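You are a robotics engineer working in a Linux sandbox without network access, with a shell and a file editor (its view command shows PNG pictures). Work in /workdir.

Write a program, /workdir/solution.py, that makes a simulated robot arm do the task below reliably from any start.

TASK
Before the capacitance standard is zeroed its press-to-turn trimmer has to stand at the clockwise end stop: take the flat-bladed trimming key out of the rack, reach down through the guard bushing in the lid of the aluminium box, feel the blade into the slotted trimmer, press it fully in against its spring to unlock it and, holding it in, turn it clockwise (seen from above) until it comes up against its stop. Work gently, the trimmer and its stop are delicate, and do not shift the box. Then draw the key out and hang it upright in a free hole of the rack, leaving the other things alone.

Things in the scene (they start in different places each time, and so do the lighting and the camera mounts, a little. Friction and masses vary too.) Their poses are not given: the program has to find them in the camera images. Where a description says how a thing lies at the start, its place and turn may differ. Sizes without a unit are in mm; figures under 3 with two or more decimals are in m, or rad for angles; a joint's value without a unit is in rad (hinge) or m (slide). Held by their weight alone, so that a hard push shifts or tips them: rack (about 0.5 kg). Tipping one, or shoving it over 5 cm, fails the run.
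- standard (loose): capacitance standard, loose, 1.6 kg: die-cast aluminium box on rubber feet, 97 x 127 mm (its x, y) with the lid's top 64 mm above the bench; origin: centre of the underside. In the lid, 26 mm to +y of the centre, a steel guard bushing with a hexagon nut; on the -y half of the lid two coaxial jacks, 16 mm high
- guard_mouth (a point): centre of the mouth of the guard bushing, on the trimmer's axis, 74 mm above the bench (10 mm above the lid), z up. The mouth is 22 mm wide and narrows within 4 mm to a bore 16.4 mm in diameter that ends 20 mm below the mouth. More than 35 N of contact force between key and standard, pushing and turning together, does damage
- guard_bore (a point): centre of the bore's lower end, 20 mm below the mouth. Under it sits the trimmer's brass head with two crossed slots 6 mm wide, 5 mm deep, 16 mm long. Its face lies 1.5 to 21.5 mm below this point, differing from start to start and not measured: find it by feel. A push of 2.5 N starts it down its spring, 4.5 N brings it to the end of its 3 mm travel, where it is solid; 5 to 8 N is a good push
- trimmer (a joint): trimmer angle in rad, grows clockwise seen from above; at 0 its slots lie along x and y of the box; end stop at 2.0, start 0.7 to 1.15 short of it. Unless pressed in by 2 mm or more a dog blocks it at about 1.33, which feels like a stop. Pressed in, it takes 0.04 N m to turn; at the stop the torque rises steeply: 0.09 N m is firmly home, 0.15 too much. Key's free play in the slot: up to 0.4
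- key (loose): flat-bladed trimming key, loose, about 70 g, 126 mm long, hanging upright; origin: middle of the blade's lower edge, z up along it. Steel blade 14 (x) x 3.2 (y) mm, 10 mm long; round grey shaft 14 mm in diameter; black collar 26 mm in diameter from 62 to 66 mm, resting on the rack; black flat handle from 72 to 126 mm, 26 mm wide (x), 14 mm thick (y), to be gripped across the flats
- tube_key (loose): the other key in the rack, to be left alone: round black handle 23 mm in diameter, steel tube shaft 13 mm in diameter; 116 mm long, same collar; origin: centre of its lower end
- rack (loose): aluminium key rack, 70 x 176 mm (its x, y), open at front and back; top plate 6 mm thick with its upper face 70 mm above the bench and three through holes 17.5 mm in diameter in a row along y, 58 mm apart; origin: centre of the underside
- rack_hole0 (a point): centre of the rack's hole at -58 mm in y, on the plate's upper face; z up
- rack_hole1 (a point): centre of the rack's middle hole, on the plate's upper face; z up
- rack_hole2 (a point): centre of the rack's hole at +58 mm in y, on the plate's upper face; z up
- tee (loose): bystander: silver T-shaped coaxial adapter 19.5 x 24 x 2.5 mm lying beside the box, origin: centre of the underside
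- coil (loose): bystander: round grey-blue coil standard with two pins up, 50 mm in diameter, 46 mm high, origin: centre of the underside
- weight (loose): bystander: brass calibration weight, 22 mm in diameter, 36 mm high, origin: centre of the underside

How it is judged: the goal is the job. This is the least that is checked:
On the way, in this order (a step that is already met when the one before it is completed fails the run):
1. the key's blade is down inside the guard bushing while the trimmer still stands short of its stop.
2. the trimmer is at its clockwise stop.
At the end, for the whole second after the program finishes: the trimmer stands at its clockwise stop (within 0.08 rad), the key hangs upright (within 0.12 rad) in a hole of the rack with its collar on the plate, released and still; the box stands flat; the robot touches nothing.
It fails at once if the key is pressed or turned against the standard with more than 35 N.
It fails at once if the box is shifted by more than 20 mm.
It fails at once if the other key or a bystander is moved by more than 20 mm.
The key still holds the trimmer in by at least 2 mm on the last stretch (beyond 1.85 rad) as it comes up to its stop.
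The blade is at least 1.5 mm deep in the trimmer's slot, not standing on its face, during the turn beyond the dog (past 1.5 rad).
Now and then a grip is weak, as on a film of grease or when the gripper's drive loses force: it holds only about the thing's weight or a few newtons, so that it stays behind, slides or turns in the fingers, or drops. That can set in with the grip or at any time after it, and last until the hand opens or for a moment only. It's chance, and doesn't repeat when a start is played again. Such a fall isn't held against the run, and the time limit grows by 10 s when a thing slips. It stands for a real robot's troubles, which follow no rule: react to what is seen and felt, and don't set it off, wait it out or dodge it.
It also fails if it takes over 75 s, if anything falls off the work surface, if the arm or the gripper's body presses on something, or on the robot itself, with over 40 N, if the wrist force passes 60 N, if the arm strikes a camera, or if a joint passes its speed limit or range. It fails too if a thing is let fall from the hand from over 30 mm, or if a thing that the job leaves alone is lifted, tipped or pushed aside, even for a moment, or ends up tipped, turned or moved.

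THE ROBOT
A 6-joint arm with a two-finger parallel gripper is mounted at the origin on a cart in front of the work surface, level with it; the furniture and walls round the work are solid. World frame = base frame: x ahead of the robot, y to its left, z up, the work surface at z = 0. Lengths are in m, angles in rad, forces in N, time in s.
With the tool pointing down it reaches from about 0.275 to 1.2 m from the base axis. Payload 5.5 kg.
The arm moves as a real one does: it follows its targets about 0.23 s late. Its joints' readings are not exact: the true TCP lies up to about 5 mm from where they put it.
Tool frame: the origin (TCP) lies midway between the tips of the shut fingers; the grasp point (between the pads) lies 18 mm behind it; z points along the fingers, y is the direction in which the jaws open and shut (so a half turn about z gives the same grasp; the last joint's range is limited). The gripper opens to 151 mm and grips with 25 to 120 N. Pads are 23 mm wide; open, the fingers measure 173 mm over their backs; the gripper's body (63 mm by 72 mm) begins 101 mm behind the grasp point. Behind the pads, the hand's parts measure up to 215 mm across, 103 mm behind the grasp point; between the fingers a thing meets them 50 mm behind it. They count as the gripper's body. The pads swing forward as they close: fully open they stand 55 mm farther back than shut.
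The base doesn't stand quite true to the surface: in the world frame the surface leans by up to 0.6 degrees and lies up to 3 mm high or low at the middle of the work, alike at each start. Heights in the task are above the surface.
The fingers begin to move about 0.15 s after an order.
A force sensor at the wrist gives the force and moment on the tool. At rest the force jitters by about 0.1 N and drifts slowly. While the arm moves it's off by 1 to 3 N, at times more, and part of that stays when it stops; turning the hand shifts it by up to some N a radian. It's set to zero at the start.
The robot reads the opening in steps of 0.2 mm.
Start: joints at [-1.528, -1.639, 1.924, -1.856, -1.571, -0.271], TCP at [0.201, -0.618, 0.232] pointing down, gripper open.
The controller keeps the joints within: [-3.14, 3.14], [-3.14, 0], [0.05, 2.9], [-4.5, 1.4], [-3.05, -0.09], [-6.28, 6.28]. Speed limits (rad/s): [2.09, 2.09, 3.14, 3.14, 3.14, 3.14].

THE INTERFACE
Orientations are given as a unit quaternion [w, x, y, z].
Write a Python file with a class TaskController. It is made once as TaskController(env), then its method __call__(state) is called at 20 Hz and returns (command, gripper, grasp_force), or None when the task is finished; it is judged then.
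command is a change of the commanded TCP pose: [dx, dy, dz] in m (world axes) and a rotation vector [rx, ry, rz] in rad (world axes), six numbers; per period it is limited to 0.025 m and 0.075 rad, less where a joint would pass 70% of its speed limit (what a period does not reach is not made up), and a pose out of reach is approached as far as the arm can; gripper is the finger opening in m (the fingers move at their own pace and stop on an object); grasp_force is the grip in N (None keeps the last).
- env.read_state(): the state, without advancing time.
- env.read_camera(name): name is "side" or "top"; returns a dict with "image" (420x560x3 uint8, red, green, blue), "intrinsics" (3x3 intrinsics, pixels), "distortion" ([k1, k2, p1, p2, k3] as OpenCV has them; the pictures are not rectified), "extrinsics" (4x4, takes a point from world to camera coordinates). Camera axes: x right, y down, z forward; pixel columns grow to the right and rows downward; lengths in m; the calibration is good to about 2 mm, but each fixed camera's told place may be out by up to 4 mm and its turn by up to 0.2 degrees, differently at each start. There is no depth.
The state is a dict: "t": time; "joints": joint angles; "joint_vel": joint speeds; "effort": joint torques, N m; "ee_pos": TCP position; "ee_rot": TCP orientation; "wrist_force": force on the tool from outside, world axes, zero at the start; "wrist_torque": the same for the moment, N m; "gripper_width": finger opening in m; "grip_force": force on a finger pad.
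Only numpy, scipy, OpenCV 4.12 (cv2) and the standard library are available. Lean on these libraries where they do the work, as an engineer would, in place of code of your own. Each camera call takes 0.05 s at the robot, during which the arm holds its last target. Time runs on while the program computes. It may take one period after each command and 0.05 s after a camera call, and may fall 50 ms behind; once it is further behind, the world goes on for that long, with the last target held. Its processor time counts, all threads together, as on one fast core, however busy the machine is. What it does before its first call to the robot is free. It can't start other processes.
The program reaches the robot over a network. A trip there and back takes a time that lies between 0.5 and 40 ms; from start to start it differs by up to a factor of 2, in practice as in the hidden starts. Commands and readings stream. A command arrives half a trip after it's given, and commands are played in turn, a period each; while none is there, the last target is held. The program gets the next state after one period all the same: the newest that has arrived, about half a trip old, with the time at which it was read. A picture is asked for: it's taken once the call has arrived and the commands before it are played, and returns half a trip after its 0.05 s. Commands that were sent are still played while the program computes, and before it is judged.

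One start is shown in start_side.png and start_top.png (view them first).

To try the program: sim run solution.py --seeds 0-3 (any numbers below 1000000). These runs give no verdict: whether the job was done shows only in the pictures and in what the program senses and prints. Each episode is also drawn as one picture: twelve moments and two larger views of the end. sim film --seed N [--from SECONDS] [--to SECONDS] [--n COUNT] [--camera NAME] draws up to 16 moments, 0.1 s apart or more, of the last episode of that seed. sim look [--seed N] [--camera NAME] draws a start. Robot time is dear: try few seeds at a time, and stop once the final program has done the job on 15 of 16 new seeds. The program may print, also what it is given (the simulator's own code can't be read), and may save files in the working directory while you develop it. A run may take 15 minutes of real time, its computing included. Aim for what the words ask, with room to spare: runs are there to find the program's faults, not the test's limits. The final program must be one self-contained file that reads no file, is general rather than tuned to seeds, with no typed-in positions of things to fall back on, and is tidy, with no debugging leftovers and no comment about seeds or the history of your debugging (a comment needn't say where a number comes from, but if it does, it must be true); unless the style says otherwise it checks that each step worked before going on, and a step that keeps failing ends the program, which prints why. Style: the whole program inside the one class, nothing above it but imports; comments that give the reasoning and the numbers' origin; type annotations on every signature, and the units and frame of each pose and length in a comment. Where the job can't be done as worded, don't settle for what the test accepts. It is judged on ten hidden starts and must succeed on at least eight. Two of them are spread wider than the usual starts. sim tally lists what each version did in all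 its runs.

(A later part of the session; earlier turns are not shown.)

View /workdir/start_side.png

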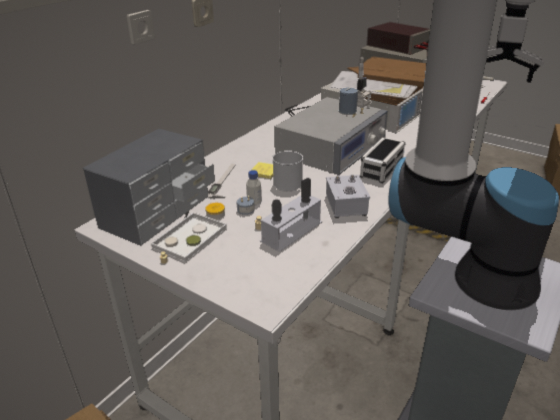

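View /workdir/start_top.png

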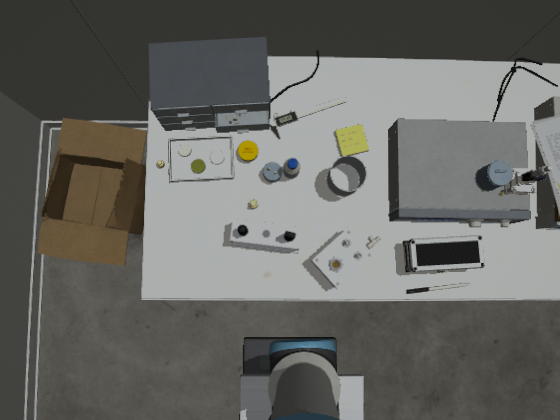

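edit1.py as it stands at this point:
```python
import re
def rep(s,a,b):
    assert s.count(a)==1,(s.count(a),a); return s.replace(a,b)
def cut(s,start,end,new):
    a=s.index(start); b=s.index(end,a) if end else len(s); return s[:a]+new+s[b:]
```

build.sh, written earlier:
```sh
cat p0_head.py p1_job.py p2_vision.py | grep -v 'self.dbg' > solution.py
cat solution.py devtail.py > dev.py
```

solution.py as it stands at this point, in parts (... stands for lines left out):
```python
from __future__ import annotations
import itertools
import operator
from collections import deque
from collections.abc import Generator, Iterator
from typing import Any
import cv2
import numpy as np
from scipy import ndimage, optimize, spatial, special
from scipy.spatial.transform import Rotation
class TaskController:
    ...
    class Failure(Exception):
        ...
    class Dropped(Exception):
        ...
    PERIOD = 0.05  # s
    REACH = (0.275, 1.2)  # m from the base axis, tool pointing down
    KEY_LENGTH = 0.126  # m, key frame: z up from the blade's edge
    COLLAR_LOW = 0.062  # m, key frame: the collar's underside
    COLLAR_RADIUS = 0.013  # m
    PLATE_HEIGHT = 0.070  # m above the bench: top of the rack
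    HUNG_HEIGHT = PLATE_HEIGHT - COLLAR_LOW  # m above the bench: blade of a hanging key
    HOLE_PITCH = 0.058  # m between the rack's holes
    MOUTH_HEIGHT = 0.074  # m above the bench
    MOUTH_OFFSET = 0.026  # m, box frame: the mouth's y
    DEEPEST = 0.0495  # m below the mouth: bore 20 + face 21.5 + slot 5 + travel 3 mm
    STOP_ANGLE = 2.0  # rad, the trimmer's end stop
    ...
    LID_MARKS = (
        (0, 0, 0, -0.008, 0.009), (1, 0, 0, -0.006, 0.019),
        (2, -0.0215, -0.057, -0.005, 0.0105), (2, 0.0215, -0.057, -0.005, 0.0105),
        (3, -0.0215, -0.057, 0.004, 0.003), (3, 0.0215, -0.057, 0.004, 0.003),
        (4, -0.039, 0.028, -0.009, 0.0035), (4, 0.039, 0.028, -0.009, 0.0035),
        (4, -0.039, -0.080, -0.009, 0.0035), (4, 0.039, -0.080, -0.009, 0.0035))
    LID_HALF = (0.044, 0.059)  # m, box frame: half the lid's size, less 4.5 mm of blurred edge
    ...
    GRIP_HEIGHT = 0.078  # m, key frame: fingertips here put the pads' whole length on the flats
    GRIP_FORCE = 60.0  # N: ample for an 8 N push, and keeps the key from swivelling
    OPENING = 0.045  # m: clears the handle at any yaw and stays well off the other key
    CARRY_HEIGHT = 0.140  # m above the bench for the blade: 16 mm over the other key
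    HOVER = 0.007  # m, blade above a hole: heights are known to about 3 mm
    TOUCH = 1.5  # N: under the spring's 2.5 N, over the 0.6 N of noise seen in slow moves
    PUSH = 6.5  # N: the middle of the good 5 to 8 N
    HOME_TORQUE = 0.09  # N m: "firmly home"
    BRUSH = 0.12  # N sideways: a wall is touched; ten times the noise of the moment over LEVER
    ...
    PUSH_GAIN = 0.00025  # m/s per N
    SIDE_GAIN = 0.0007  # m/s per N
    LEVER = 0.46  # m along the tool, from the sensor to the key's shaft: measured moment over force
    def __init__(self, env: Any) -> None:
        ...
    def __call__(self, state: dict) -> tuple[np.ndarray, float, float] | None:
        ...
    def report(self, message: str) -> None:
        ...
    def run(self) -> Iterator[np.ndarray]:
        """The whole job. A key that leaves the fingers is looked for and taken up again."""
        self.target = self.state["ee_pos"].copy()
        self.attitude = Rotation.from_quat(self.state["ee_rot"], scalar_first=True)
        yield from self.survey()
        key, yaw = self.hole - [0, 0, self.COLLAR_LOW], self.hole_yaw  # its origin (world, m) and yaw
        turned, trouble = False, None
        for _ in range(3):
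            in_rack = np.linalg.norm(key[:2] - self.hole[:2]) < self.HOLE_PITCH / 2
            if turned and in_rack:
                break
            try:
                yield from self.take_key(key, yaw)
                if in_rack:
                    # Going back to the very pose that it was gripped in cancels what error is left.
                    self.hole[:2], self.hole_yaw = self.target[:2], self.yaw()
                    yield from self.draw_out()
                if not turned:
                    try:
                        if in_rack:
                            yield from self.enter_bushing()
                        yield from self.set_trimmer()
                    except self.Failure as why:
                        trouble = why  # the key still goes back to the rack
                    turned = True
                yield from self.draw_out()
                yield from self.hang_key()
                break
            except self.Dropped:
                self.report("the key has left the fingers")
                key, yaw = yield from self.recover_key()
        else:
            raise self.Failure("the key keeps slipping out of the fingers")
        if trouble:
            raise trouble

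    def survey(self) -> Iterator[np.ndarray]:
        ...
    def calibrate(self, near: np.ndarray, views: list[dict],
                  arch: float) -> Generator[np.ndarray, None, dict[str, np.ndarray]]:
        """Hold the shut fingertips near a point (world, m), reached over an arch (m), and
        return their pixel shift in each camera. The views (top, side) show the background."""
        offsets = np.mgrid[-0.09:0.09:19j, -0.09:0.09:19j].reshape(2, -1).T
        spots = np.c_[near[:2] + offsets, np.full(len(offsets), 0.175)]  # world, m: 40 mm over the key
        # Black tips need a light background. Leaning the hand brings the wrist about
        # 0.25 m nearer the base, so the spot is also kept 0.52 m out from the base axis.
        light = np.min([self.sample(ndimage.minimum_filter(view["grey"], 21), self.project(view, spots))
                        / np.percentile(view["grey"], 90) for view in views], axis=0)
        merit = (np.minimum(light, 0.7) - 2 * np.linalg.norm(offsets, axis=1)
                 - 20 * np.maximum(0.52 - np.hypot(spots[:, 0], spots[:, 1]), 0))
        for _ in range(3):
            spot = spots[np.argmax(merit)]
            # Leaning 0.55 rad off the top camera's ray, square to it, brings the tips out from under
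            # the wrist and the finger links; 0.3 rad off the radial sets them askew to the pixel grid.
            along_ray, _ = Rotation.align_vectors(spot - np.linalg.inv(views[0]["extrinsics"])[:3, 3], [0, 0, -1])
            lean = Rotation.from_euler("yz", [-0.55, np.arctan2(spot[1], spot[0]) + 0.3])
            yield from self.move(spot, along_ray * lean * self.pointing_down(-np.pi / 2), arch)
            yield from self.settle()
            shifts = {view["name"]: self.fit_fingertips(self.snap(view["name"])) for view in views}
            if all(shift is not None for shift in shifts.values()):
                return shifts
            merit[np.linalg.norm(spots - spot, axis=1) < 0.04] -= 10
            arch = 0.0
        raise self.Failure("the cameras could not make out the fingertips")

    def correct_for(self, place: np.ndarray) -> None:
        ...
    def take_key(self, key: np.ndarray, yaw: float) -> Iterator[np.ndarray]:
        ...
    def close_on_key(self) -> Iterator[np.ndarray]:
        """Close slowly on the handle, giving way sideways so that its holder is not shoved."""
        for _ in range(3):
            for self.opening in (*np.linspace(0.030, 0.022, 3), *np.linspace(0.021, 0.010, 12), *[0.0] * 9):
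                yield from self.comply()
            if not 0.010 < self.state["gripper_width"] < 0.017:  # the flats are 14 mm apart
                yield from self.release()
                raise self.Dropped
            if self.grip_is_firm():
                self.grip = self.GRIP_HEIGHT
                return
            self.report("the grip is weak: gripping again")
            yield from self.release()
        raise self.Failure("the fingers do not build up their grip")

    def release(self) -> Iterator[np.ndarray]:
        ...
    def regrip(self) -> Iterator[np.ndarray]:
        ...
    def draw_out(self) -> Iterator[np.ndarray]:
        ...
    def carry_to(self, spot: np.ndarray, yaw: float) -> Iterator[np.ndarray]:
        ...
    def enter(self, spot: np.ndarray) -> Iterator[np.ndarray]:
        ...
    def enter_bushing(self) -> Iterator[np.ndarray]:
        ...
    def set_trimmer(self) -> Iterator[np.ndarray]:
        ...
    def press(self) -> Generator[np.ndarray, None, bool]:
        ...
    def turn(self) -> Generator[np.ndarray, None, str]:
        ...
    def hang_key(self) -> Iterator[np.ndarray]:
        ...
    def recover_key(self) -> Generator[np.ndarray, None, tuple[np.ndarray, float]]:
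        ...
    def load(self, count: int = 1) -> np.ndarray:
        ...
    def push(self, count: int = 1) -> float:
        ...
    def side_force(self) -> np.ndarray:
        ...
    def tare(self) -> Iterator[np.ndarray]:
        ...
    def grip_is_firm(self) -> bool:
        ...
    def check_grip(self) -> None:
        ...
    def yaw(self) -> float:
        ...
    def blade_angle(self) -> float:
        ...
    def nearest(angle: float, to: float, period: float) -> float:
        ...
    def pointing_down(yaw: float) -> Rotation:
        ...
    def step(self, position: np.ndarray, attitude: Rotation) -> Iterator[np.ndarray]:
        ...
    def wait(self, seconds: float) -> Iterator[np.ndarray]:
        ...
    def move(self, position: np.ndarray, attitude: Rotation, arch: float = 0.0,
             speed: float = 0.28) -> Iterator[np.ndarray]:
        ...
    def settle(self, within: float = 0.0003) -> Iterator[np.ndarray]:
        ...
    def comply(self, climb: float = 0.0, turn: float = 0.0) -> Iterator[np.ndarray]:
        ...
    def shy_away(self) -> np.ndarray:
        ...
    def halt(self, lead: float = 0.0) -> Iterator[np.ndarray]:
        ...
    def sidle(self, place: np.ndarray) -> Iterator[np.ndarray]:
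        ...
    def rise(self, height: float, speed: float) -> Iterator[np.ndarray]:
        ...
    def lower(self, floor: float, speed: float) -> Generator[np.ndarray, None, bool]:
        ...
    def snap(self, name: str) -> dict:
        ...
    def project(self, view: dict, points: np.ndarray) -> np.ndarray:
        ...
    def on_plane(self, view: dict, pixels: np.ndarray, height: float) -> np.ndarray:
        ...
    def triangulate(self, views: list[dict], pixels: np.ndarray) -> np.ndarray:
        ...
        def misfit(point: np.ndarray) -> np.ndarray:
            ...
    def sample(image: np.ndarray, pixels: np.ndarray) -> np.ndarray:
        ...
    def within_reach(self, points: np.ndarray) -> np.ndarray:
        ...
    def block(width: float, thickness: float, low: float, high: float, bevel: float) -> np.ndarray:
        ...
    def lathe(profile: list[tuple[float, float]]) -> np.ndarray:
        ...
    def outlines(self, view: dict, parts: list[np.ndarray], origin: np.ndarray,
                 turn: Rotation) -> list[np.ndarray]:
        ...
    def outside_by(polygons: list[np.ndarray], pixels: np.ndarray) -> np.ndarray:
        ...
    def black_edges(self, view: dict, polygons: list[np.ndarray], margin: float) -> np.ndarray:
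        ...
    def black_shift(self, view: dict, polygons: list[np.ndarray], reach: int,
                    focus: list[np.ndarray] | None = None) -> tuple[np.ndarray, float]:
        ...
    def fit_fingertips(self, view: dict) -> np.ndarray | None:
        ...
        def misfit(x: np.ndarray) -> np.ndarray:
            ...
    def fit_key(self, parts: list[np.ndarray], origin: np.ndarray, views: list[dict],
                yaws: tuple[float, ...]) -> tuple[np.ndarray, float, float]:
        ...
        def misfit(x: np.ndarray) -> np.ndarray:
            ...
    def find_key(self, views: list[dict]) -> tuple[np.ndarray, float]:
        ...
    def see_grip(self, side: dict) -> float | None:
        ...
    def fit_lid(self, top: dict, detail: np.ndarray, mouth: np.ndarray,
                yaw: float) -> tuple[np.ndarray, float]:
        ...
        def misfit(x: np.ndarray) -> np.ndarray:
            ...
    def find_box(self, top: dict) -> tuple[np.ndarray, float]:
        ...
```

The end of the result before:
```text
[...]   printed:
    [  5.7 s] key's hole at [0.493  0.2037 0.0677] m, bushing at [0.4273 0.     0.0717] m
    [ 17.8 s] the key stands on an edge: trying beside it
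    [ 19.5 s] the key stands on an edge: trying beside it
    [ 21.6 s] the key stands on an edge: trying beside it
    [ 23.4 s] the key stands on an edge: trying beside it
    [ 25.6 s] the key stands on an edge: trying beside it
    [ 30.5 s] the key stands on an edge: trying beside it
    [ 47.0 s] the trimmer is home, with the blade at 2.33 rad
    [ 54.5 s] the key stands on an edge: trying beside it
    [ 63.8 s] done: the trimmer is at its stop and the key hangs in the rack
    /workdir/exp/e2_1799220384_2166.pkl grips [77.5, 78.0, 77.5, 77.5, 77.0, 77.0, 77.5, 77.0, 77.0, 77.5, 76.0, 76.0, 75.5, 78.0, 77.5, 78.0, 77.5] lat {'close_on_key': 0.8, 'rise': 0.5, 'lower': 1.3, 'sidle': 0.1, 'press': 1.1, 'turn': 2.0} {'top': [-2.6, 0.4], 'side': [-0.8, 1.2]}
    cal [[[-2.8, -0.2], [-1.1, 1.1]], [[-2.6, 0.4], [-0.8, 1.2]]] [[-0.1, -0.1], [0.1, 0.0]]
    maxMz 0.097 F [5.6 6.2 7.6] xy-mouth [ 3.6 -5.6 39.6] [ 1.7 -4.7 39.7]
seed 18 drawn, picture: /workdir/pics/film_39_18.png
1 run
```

```bash
cd /workdir; python3 - <<'E'
from edit1 import *
s=open('p1_job.py').read()
s=cut(s,"        offsets = np.mgrid[-0.09","        for _ in range(3):\n            spot = spots",'''        places = near[:2] + np.mgrid[-0.09:0.09:19j, -0.09:0.09:19j].reshape(2, -1).T  # world x and y, m
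        # Leaning the hand brings the wrist about 0.25 m nearer the base, so keep 0.52 m out from it.
        places *= np.maximum(0.52 / np.linalg.norm(places, axis=1, keepdims=True), 1)
        spots = np.c_[places, np.full(len(places), 0.175)]  # world, m: 40 mm over the key's top
        # Black tips need a light background in both views; of such spots the nearest is best.
        light = np.min([self.sample(ndimage.minimum_filter(view["grey"], 21), self.project(view, spots))
                        / np.percentile(view["grey"], 90) for view in views], axis=0)
        merit = np.minimum(light, 0.7) - 3 * np.linalg.norm(places - near[:2], axis=1)
''')
s=rep(s,'''            if turned and in_rack:
                break
''','''            if turned and in_rack and key[2] + self.COLLAR_LOW < self.hole[2] + 0.005:
                break  # it has slid into place by itself
''')
s=rep(s,'''            for self.opening in (*np.linspace(0.030, 0.022, 3), *np.linspace(0.021, 0.010, 12), *[0.0] * 9):
                yield from self.comply()
''','''            # Openings, m: quickly up to the handle, 20 mm/s onto it, then 0.45 s for the force to build.
            for opening in np.r_[np.linspace(0.030, 0.022, 3), np.linspace(0.021, 0.010, 12), np.zeros(9)]:
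                self.opening = float(opening)
                yield from self.comply()
''')
open('p1_job.py','w').write(s)
E
sh build.sh; cat -n solution.py | sed -n 1,560p
```

```text
     1	from __future__ import annotations
     2	
     3	import itertools
     4	import operator
     5	from collections import deque
     6	from collections.abc import Generator, Iterator
     7	from typing import Any
     8	
     9	import cv2
    10	import numpy as np
    11	from scipy import ndimage, optimize, spatial, special
    12	from scipy.spatial.transform import Rotation
    13	
    14	
    15	class TaskController:
    16	    """Turns the standard's press-to-turn trimmer to its stop and hangs the key up again.
    17	
    18	    1. Find both keys and the box in the two cameras.
    19	    2. Show the cameras the shut fingertips. Cameras and arm together can be 10 mm out,
    20	       and the key has only 1.2 mm of room in the bore, so this ties them together.
    21	    3. Take the key, feel it into the bushing, press, turn, and hang it back in its hole.
    22	
    23	    Each step is a generator that yields one command per period. Unless noted, lengths are
    24	    in m, angles in rad, and positions in the world frame (z up) as the arm's joints give
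    25	    it. A yaw is the anticlockwise angle, seen from above, from world x to a thing's x axis.
    26	    """
    27	
    28	    class Failure(Exception):
    29	        """A step that cannot be made to work; the message says why."""
    30	
    31	    class Dropped(Exception):
    32	        """The key is no longer between the fingers."""
    33	
    34	    # From the task's description.
    35	    PERIOD = 0.05  # s
    36	    REACH = (0.275, 1.2)  # m from the base axis, tool pointing down
    37	    KEY_LENGTH = 0.126  # m, key frame: z up from the blade's edge
    38	    COLLAR_LOW = 0.062  # m, key frame: the collar's underside
    39	    COLLAR_RADIUS = 0.013  # m
    40	    PLATE_HEIGHT = 0.070  # m above the bench: top of the rack
    41	    HUNG_HEIGHT = PLATE_HEIGHT - COLLAR_LOW  # m above the bench: blade of a hanging key
    42	    HOLE_PITCH = 0.058  # m between the rack's holes
    43	    MOUTH_HEIGHT = 0.074  # m above the bench
    44	    MOUTH_OFFSET = 0.026  # m, box frame: the mouth's y
    45	    DEEPEST = 0.0495  # m below the mouth: bore 20 + face 21.5 + slot 5 + travel 3 mm
    46	    STOP_ANGLE = 2.0  # rad, the trimmer's end stop
    47	
    48	    # Measured in top pictures of the lid: (kind, x, y, z, radius) in m, box axes, from the
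    49	    # mouth. The kinds are the bore, the nut, the jacks, their pins and the corner screws.
    50	    LID_MARKS = (
    51	        (0, 0, 0, -0.008, 0.009), (1, 0, 0, -0.006, 0.019),
    52	        (2, -0.0215, -0.057, -0.005, 0.0105), (2, 0.0215, -0.057, -0.005, 0.0105),
    53	        (3, -0.0215, -0.057, 0.004, 0.003), (3, 0.0215, -0.057, 0.004, 0.003),
    54	        (4, -0.039, 0.028, -0.009, 0.0035), (4, 0.039, 0.028, -0.009, 0.0035),
    55	        (4, -0.039, -0.080, -0.009, 0.0035), (4, 0.039, -0.080, -0.009, 0.0035))
    56	    LID_HALF = (0.044, 0.059)  # m, box frame: half the lid's size, less 4.5 mm of blurred edge
    57	
    58	    # Choices.
    59	    GRIP_HEIGHT = 0.078  # m, key frame: fingertips here put the pads' whole length on the flats
    60	    GRIP_FORCE = 60.0  # N: ample for an 8 N push, and keeps the key from swivelling
    61	    OPENING = 0.045  # m: clears the handle at any yaw and stays well off the other key
    62	    CARRY_HEIGHT = 0.140  # m above the bench for the blade: 16 mm over the other key
    63	    HOVER = 0.007  # m, blade above a hole: heights are known to about 3 mm
    64	    TOUCH = 1.5  # N: under the spring's 2.5 N, over the 0.6 N of noise seen in slow moves
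    65	    PUSH = 6.5  # N: the middle of the good 5 to 8 N
    66	    HOME_TORQUE = 0.09  # N m: "firmly home"
    67	    BRUSH = 0.12  # N sideways: a wall is touched; ten times the noise of the moment over LEVER
    68	    # The key gives about 1 mm per 12 N downward and per 3 N sideways (measured) and the arm answers
    69	    # 0.28 s late; these gains keep gain x stiffness x delay under 0.9, which does not ring.
    70	    PUSH_GAIN = 0.00025  # m/s per N
    71	    SIDE_GAIN = 0.0007  # m/s per N
    72	    LEVER = 0.46  # m along the tool, from the sensor to the key's shaft: measured moment over force
    73	
    74	    def __init__(self, env: Any) -> None:
    75	        self.env = env
    76	        self.state: dict = {}
    77	        self.script = self.run()
    78	        self.target = np.zeros(3)  # commanded TCP position, world, m
    79	        self.attitude = Rotation.identity()  # commanded tool orientation, world
    80	        self.opening = 0.0  # commanded finger opening, m
    81	        self.loads: deque[np.ndarray] = deque(maxlen=6)  # latest force (N) and moment (N m), world
    82	        self.no_load = np.zeros(6)  # their reading when nothing is touched
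    83	        self.pixel_shift = {"top": np.zeros(2), "side": np.zeros(2)}  # px, true minus told
    84	        self.shifts_at_box = self.shifts_at_rack = self.pixel_shift  # as measured in each place
    85	        self.grip = self.GRIP_HEIGHT  # m, key frame: where the fingertips now are
    86	        self.bench = 0.0  # m, world z of the bench under the rack
    87	        self.hole = np.zeros(3)  # world, m: top centre of the key's own hole in the rack
    88	        self.hole_yaw = 0.0  # rad: the key's yaw as it hung there
    89	        self.mouth = np.zeros(3)  # world, m: centre of the guard bushing's mouth
    90	        self.box_yaw = 0.0  # rad
    91	        # Convex parts of the black things, m, each in its own frame. The bevels, the tube key's
    92	        # rounded ends and the size of the shut fingertips are read off the pictures.
    93	        collar = self.lathe([(self.COLLAR_RADIUS, self.COLLAR_LOW), (self.COLLAR_RADIUS, 0.066)])
    94	        neck = self.lathe([(0.007, 0.066), (0.007, 0.074)])
    95	        self.flat_key = [collar, neck, self.block(0.026, 0.014, 0.072, self.KEY_LENGTH, 0.002)]
    96	        self.tube_key = [collar, neck, self.lathe([
    97	            (0.007, 0.070), (0.0115, 0.078), (0.0115, 0.1045), (0.010, 0.110), (0.006, 0.1145), (0.002, 0.116)])]
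    98	        self.fingers = [self.block(0.025, 0.0205, -0.040, 0.0, 0.001)]
    99	        self.finger_ends = [self.block(0.025, 0.0205, -0.012, 0.0, 0.001)]
   100	
   101	    def __call__(self, state: dict) -> tuple[np.ndarray, float, float] | None:
   102	        self.state = state
   103	        self.loads.append(np.r_[state["wrist_force"], state["wrist_torque"]])
   104	        try:
   105	            return next(self.script), self.opening, self.GRIP_FORCE
   106	        except StopIteration:
   107	            self.report("done: the trimmer is at its stop and the key hangs in the rack")
   108	        except self.Failure as why:
   109	            self.report(f"giving up: {why}")
   110	        return None
   111	
   112	    def report(self, message: str) -> None:
   113	        print(f"[{self.state['t']:5.1f} s] {message}")
   114	
   115	    # ------------------------------------------------------------------
   116	    # The job
   117	    # ------------------------------------------------------------------
   118	
   119	    def run(self) -> Iterator[np.ndarray]:
   120	        """The whole job. A key that leaves the fingers is looked for and taken up again."""
   121	        self.target = self.state["ee_pos"].copy()
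   122	        self.attitude = Rotation.from_quat(self.state["ee_rot"], scalar_first=True)
   123	        yield from self.survey()
   124	        key, yaw = self.hole - [0, 0, self.COLLAR_LOW], self.hole_yaw  # its origin (world, m) and yaw
   125	        turned, trouble = False, None
   126	        for _ in range(3):
   127	            in_rack = np.linalg.norm(key[:2] - self.hole[:2]) < self.HOLE_PITCH / 2
   128	            if turned and in_rack and key[2] + self.COLLAR_LOW < self.hole[2] + 0.005:
   129	                break  # it has slid into place by itself
   130	            try:
   131	                yield from self.take_key(key, yaw)
   132	                if in_rack:
   133	                    # Going back to the very pose that it was gripped in cancels what error is left.
   134	                    self.hole[:2], self.hole_yaw = self.target[:2], self.yaw()
   135	                    yield from self.draw_out()
   136	                if not turned:
   137	                    try:
   138	                        if in_rack:
   139	                            yield from self.enter_bushing()
   140	                        yield from self.set_trimmer()
   141	                    except self.Failure as why:
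   142	                        trouble = why  # the key still goes back to the rack
   143	                    turned = True
   144	                yield from self.draw_out()
   145	                yield from self.hang_key()
   146	                break
   147	            except self.Dropped:
   148	                self.report("the key has left the fingers")
   149	                key, yaw = yield from self.recover_key()
   150	        else:
   151	            raise self.Failure("the key keeps slipping out of the fingers")
   152	        if trouble:
   153	            raise trouble
   154	
   155	    def survey(self) -> Iterator[np.ndarray]:
   156	        """Find the key's hole and the bushing's mouth where the arm's joints would put them."""
   157	        for attempt in range(3):
   158	            views = [self.snap("top"), self.snap("side")]
   159	            try:
   160	                key_pixels, key_yaw = self.find_key(views)
   161	                mouth, self.box_yaw = self.find_box(views[0])
   162	                break
   163	            except self.Failure:
   164	                if attempt == 2:
   165	                    raise
   166	                yield from self.wait(0.2)
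   167	        mouth_pixel = self.project(views[0], mouth[None])
   168	        collar = self.triangulate(views, key_pixels)
   169	        # The errors change by some mm across the bench, so the box and the key each get a
   170	        # correction of their own. The way to the box arches over the instruments on the bench.
   171	        self.shifts_at_box = yield from self.calibrate(mouth, views, 0.12)
   172	        self.shifts_at_rack = yield from self.calibrate(collar, views, 0.0)
   173	        self.pixel_shift = self.shifts_at_rack
   174	        collar = self.triangulate(views, key_pixels)
   175	        leftover = [pixel - self.project(view, collar) for view, pixel in zip(views, key_pixels)]
   176	        if np.abs(leftover).max() > 1.5 or abs(collar[2] - self.PLATE_HEIGHT) > 0.015:
   177	            raise self.Failure("the two cameras disagree about where the key is")
   178	        self.hole, self.hole_yaw = collar, self.nearest(key_yaw, self.yaw(), np.pi)
   179	        self.bench = collar[2] - self.PLATE_HEIGHT
   180	        self.pixel_shift = self.shifts_at_box
   181	        self.mouth = self.on_plane(views[0], mouth_pixel, self.bench + self.MOUTH_HEIGHT)[0]
   182	        self.report(f"key's hole at {self.hole.round(4)} m, bushing at {self.mouth.round(4)} m")
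   183	
   184	    def calibrate(self, near: np.ndarray, views: list[dict],
   185	                  arch: float) -> Generator[np.ndarray, None, dict[str, np.ndarray]]:
   186	        """Hold the shut fingertips near a point (world, m), reached over an arch (m), and
   187	        return their pixel shift in each camera. The views (top, side) show the background."""
   188	        places = near[:2] + np.mgrid[-0.09:0.09:19j, -0.09:0.09:19j].reshape(2, -1).T  # world x and y, m
   189	        # Leaning the hand brings the wrist about 0.25 m nearer the base, so keep 0.52 m out from it.
   190	        places *= np.maximum(0.52 / np.linalg.norm(places, axis=1, keepdims=True), 1)
   191	        spots = np.c_[places, np.full(len(places), 0.175)]  # world, m: 40 mm over the key's top
   192	        # Black tips need a light background in both views; of such spots the nearest is best.
   193	        light = np.min([self.sample(ndimage.minimum_filter(view["grey"], 21), self.project(view, spots))
   194	                        / np.percentile(view["grey"], 90) for view in views], axis=0)
   195	        merit = np.minimum(light, 0.7) - 3 * np.linalg.norm(places - near[:2], axis=1)
   196	        for _ in range(3):
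   197	            spot = spots[np.argmax(merit)]
   198	            # Leaning 0.55 rad off the top camera's ray, square to it, brings the tips out from under
   199	            # the wrist and the finger links; 0.3 rad off the radial sets them askew to the pixel grid.
   200	            along_ray, _ = Rotation.align_vectors(spot - np.linalg.inv(views[0]["extrinsics"])[:3, 3], [0, 0, -1])
   201	            lean = Rotation.from_euler("yz", [-0.55, np.arctan2(spot[1], spot[0]) + 0.3])
   202	            yield from self.move(spot, along_ray * lean * self.pointing_down(-np.pi / 2), arch)
   203	            yield from self.settle()
   204	            shifts = {view["name"]: self.fit_fingertips(self.snap(view["name"])) for view in views}
   205	            if all(shift is not None for shift in shifts.values()):
   206	                return shifts
   207	            merit[np.linalg.norm(spots - spot, axis=1) < 0.04] -= 10
   208	            arch = 0.0
   209	        raise self.Failure("the cameras could not make out the fingertips")
   210	
   211	    def correct_for(self, place: np.ndarray) -> None:
   212	        """Use the camera correction that was measured nearer to a place (world, m)."""
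   213	        nearer_box = np.linalg.norm(place - self.mouth) < np.linalg.norm(place - self.hole)
   214	        self.pixel_shift = self.shifts_at_box if nearer_box else self.shifts_at_rack
   215	
   216	    def take_key(self, key: np.ndarray, yaw: float) -> Iterator[np.ndarray]:
   217	        """Grip the upright key across its flats, given its origin (world, m) and yaw (rad)."""
   218	        self.opening = self.OPENING
   219	        yield from self.move(key + [0, 0, self.KEY_LENGTH + 0.030], self.pointing_down(yaw), 0.01)
   220	        yield from self.settle(0.002)
   221	        yield from self.move(key + [0, 0, self.GRIP_HEIGHT], self.attitude, speed=0.07)
   222	        yield from self.tare()
   223	        yield from self.close_on_key()
   224	
   225	    def close_on_key(self) -> Iterator[np.ndarray]:
   226	        """Close slowly on the handle, giving way sideways so that its holder is not shoved."""
   227	        for _ in range(3):
   228	            # Openings, m: quickly up to the handle, 20 mm/s onto it, then 0.45 s for the force to build.
   229	            for opening in np.r_[np.linspace(0.030, 0.022, 3), np.linspace(0.021, 0.010, 12), np.zeros(9)]:
   230	                self.opening = float(opening)
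   231	                yield from self.comply()
   232	            if not 0.010 < self.state["gripper_width"] < 0.017:  # the flats are 14 mm apart
   233	                yield from self.release()
   234	                raise self.Dropped
< truncated lines 235-322 >
... does not go into the hole")
   323	
   324	    def enter_bushing(self) -> Iterator[np.ndarray]:
   325	        """Bring the key down the bushing, its blade just behind the slots' earliest start."""
   326	        # The trimmer starts at 0.85 to 1.3 rad, so from 0.8 a slot always lies ahead. The slots
   327	        # are crossed: take the one that splits the wrist's turning evenly between both ways.
   328	        self.box_yaw = self.nearest(self.box_yaw, self.hole_yaw + 1.5, np.pi / 2)
   329	        yield from self.carry_to(self.mouth, self.box_yaw - 0.8)
   330	        yield from self.enter(self.mouth)
   331	
   332	    def set_trimmer(self) -> Iterator[np.ndarray]:
   333	        """Press and turn, pressing again whenever the push fades, until the trimmer is home."""
   334	        for _ in range(7):
   335	            if not (yield from self.press()):
   336	                yield from self.regrip()
   337	                continue
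   338	            outcome = yield from self.turn()
   339	            angle = self.blade_angle()
   340	            if outcome == "sank":  # into the slot, or the key slid: pressing again shows which
   341	                continue
   342	            if outcome == "missed":
   343	                self.report("the blade found no slot: starting the turn again")
   344	                yield from self.rise(self.target[2] + 0.010, 0.015)
   345	                yield from self.move(self.target, self.pointing_down(self.box_yaw - 0.6))
   346	                continue
   347	            # Back off into the slot's free play: 0.1 rad unwinds the torque, 0.1 frees the blade.
   348	            for _ in range(12):
   349	                yield from self.comply(turn=0.2 / 12)
   350	            yield from self.wait(0.2)
   351	            # The dog feels like the stop, but would be met 0.67 rad earlier.
   352	            if outcome == "stopped" and angle > self.STOP_ANGLE:
   353	                self.report(f"the trimmer is home, with the blade at {angle:.2f} rad")
   354	                return
   355	            yield from self.regrip()
   356	        raise self.Failure("the trimmer could not be pressed in and turned to its stop")
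   357	
   358	    def press(self) -> Generator[np.ndarray, None, bool]:
   359	        """Find the trimmer by feel and press it solid; False if the key gives way instead."""
   360	        floor = self.mouth[2] + self.grip - self.DEEPEST - 0.006  # TCP z, world, m
   361	        # At 7 mm/s the arm runs on for 2 mm, which the spring's 3 mm take up.
   362	        if not (yield from self.lower(floor, 0.007)):
   363	            yield from self.wait(0.2)
   364	            if self.push() < self.TOUCH:
   365	                return False
   366	        if not self.grip_is_firm() or self.grip > self.GRIP_HEIGHT + 0.010:
   367	            yield from self.halt()
   368	            return False
   369	        # From the slot's edge the blade may yet slip in: 5 mm of slot and 3 mm of spring at most.
   370	        limit = self.state["ee_pos"][2] - 0.009  # TCP z, world, m
   371	        while self.push(2) < 5.2:  # more than the spring can give: then it is solid
   372	            if self.target[2] < limit or not self.grip_is_firm():
   373	                return False
   374	            yield from self.comply(climb=-0.0018 * self.PERIOD)
   375	        yield from self.halt(lead=0.0005)  # 0.5 mm at 12 N per mm is about the push that is wanted
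   376	        for _ in range(6):
   377	            yield from self.comply(climb=self.PUSH_GAIN * (self.push() - self.PUSH) * self.PERIOD)
   378	        return True
   379	
   380	    def turn(self) -> Generator[np.ndarray, None, str]:
   381	        """Turn clockwise, holding the trimmer in, until something happens; say what.
   382	
   383	        "stopped": the torque rose to the home value. "sank": the push faded.
   384	        "weak": the fingers lost their force. "missed": turned far past the stop's place.
   385	        """
   386	        solid = self.target[2]  # TCP z, world, m
   387	        outcome = "missed"
   388	        while self.blade_angle() < self.STOP_ANGLE + 0.6:
   389	            push, torque = self.push(3), self.load(3)[5]
   390	            if not self.grip_is_firm():
   391	                outcome = "weak"
   392	                break
   393	            if push < 4.0 or self.push() < 2.5:  # the spring gives 3.8 N at the 2 mm that unlock
   394	                outcome = "sank"
   395	                break
   396	            if torque >= self.HOME_TORQUE:
   397	                outcome = "stopped"
   398	                break
   399	            # The stop winds the torque up by 0.9 N m per rad (measured). Near it, and at any
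   400	            # resistance, the speed falls with the torque still to go, so that it does not overshoot.
   401	            careful = self.blade_angle() > self.STOP_ANGLE or torque > 0.065
   402	            rate = min(2.2 * (self.HOME_TORQUE + 0.012 - torque), 0.13) if careful else 0.3  # rad/s
   403	            # Turning shifts the force reading, so the hand never backs off from where it was solid.
   404	            excess = push - np.clip(push, self.PUSH - 0.7, self.PUSH + 0.7)
   405	            climb = min(self.PUSH_GAIN * excess * self.PERIOD, solid + 0.0001 - self.target[2])
   406	            yield from self.comply(climb=climb, turn=-rate * self.PERIOD)
   407	        # Cancel the turning that the arm has not yet caught up with.
   408	        yield from self.step(self.target, self.pointing_down(self.box_yaw - self.blade_angle()))
   409	        return outcome
   410	
   411	    def hang_key(self) -> Iterator[np.ndarray]:
   412	        """Lower the key into its hole until the collar rests on the plate, let go and look."""
   413	        yield from self.carry_to(self.hole, self.hole_yaw)
   414	        yield from self.enter(self.hole)
   415	        self.check_grip()
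   416	        seated = self.hole[2] - self.COLLAR_LOW + self.grip  # TCP z, world, m
   417	        if not (yield from self.lower(seated + 0.006, 0.018)):
   418	            yield from self.lower(seated - 0.006, 0.004)
   419	        yield from self.halt()
   420	        yield from self.wait(0.2)
   421	        self.check_grip()
   422	        if self.state["ee_pos"][2] - self.grip > self.hole[2] - self.COLLAR_LOW + 0.008:
   423	            raise self.Failure("the key sticks before its collar reaches the plate")
   424	        yield from self.release()
   425	        yield from self.move(self.target + [0, 0, 0.11], self.attitude, speed=0.12)
   426	        yield from self.wait(0.4)
   427	        side = self.snap("side")
   428	        shift, contrast = self.black_shift(side, self.outlines(
   429	            side, self.flat_key, self.hole - [0, 0, self.COLLAR_LOW], Rotation.from_euler("z", self.hole_yaw)), 5)
   430	        if np.abs(shift).max() > 2 or contrast < 0.3:
   431	            raise self.Dropped
   432	
   433	    def recover_key(self) -> Generator[np.ndarray, None, tuple[np.ndarray, float]]:
   434	        """Clear the cameras' view and find the key again: its origin (world, m) and yaw (rad)."""
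   435	        self.opening = self.OPENING
   436	        yield from self.move(np.r_[self.target[:2], self.bench + 0.26], self.attitude)
   437	        aside = Rotation.from_euler("z", np.arctan2(self.mouth[1], self.mouth[0]) - 0.6)
   438	        yield from self.move(aside.apply([0.45, 0, self.bench + 0.30]), self.attitude)
   439	        yield from self.wait(0.4)
   440	        views = [self.snap("top"), self.snap("side")]
   441	        # It may have gone back down either hole; in the bushing its blade is 22 to 47 mm deep.
   442	        for origin in (self.hole - [0, 0, self.COLLAR_LOW], self.mouth - [0, 0, 0.035]):
   443	            self.correct_for(origin)
   444	            pixels, yaw, misfit = self.fit_key(self.flat_key, origin, views, (0.0, 1.05, 2.1))
   445	            collar = self.triangulate(views, pixels)
   446	            if misfit < 0.45 and np.linalg.norm(collar[:2] - origin[:2]) < 0.007:
   447	                # The hole's axis and the hand's last yaw are known better than the pictures tell them.
   448	                yaw = self.nearest(yaw, self.yaw(), np.pi)
   449	                return (np.r_[origin[:2], collar[2] - self.COLLAR_LOW],
   450	                        self.yaw() if abs(yaw - self.yaw()) < 0.3 else yaw)
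   451	        raise self.Failure("the key fell and stands neither in its hole nor in the bushing")
   452	
   453	    # ------------------------------------------------------------------
   454	    # What the hand feels and holds
   455	    # ------------------------------------------------------------------
   456	
   457	    def load(self, count: int = 1) -> np.ndarray:
   458	        """Contact force (N) and moment (N m) on the tool, world axes, over the last readings."""
   459	        return np.mean(list(self.loads)[-count:], axis=0) - self.no_load
   460	
   461	    def push(self, count: int = 1) -> float:
   462	        """How hard the hand presses down, N, over the last readings."""
   463	        return float(self.load(count)[2])
   464	
   465	    def side_force(self) -> np.ndarray:
   466	        """Force on the key along world x and y, N, from the moment: far quieter than the force."""
   467	        moment = self.load()[3:]
   468	        return np.array([-moment[1], moment[0]]) / self.LEVER
   469	
   470	    def tare(self) -> Iterator[np.ndarray]:
   471	        """Zero the wrist sensor at rest and in free air: each move leaves it a little off."""
   472	        yield from self.settle()
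   473	        yield from self.wait(0.3)
   474	        self.no_load = np.mean(self.loads, axis=0)
   475	
   476	    def grip_is_firm(self) -> bool:
   477	        return self.state["grip_force"] > 0.5 * self.GRIP_FORCE
   478	
   479	    def check_grip(self) -> None:
   480	        """Make sure that the key is still held, and follow it if it has slid in the fingers."""
   481	        if self.state["gripper_width"] < 0.008:
   482	            raise self.Dropped
   483	        self.correct_for(self.target)
   484	        seen = self.see_grip(self.snap("side"))
   485	        if seen is not None and abs(seen - self.grip) > 0.005:  # 5 mm: 2 px in the picture
   486	            self.report(f"the key has slid {1000 * (seen - self.grip):+.0f} mm in the fingers")
   487	            self.grip = seen
   488	
   489	    def yaw(self) -> float:
   490	        """The commanded tool's yaw, rad."""
   491	        axis = self.attitude.apply([1, 0, 0])
   492	        return float(np.arctan2(axis[1], axis[0]))
   493	
   494	    def blade_angle(self) -> float:
   495	        """The blade's measured angle on the trimmer's scale: clockwise from the box's axes, rad."""
   496	        axis = Rotation.from_quat(self.state["ee_rot"], scalar_first=True).apply([1, 0, 0])
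   497	        return self.nearest(self.box_yaw - np.arctan2(axis[1], axis[0]), 1.5, 2 * np.pi)
   498	
   499	    @staticmethod
   500	    def nearest(angle: float, to: float, period: float) -> float:
   501	        """The angle plus whole periods that comes nearest to another; all in rad."""
   502	        return float(angle - period * np.round((angle - to) / period))
   503	
   504	    # ------------------------------------------------------------------
   505	    # Motion
   506	    # ------------------------------------------------------------------
   507	
   508	    @staticmethod
   509	    def pointing_down(yaw: float) -> Rotation:
   510	        """The tool's orientation (world) with the fingers down and its x axis at a yaw (rad)."""
   511	        return Rotation.from_euler("xz", [np.pi, yaw])
   512	
   513	    def step(self, position: np.ndarray, attitude: Rotation) -> Iterator[np.ndarray]:
   514	        """Command a nearby TCP pose (world, m): in one period if it is near enough."""
   515	        command = np.r_[position - self.target, (attitude * self.attitude.inv()).as_rotvec()]
   516	        self.target, self.attitude = np.array(position, float), attitude
   517	        # The controller passes 25 mm and 0.075 rad a period and drops the rest.
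   518	        count = int(max(np.linalg.norm(command[:3]) / 0.025, np.linalg.norm(command[3:]) / 0.075)) + 1
   519	        for _ in range(count):
   520	            yield command / count
   521	
   522	    def wait(self, seconds: float) -> Iterator[np.ndarray]:
   523	        for _ in range(round(seconds / self.PERIOD)):
   524	            yield np.zeros(6)
   525	
   526	    def move(self, position: np.ndarray, attitude: Rotation, arch: float = 0.0,
   527	             speed: float = 0.28) -> Iterator[np.ndarray]:
   528	        """Go smoothly through free air to a TCP pose (world, m), arching upward by arch (m).
   529	
   530	        The speed (m/s) is the mean; the peaks, 1.5 times that, stay within the controller's limits.
   531	        """
   532	        start, initial = self.target, self.attitude
   533	        way, turn = position - start, (attitude * initial.inv()).as_rotvec()
   534	        length = np.linalg.norm(way)
   535	        seconds = max(length / speed, np.linalg.norm(turn) / 0.9, np.sqrt(6 * length / 1.0))  # 1 m/s^2
   536	        for time in np.linspace(0, 1, int(seconds / self.PERIOD) + 2)[1:]:
   537	            if np.linalg.norm(self.load(2)[:3]) > 18:  # N: far over the 3 N that moving causes
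   538	                yield from self.halt()
   539	                raise self.Failure("the hand ran into something")
   540	            part = time * time * (3 - 2 * time)
   541	            yield from self.step(start + part * way + [0, 0, arch * np.sin(np.pi * part)],
   542	                                 Rotation.from_rotvec(part * turn) * initial)
   543	
   544	    def settle(self, within: float = 0.0003) -> Iterator[np.ndarray]:
   545	        """Wait in free air until the TCP is within (m) of its target; make up what a speed limit cut off."""
   546	        goal, attitude = self.target, self.attitude
   547	        for _ in range(3):
   548	            for _ in range(20):
   549	                actual = Rotation.from_quat(self.state["ee_rot"], scalar_first=True)
   550	                if (np.linalg.norm(self.state["ee_pos"] - goal) < within
   551	                        and (actual * attitude.inv()).magnitude() < within / 0.1):
   552	                    return  # so is the blade, which is less than 0.1 m from the TCP
   553	                yield np.zeros(6)
   554	            self.target, self.attitude = self.state["ee_pos"].copy(), actual
   555	            yield from self.move(goal, attitude)
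   556	        raise self.Failure("the arm does not reach its target")
   557	
   558	    def comply(self, climb: float = 0.0, turn: float = 0.0) -> Iterator[np.ndarray]:
   559	        """One period of climbing (m, world z) and turning (rad, yaw), giving way to side force."""
   560	        force = self.side_force()
```

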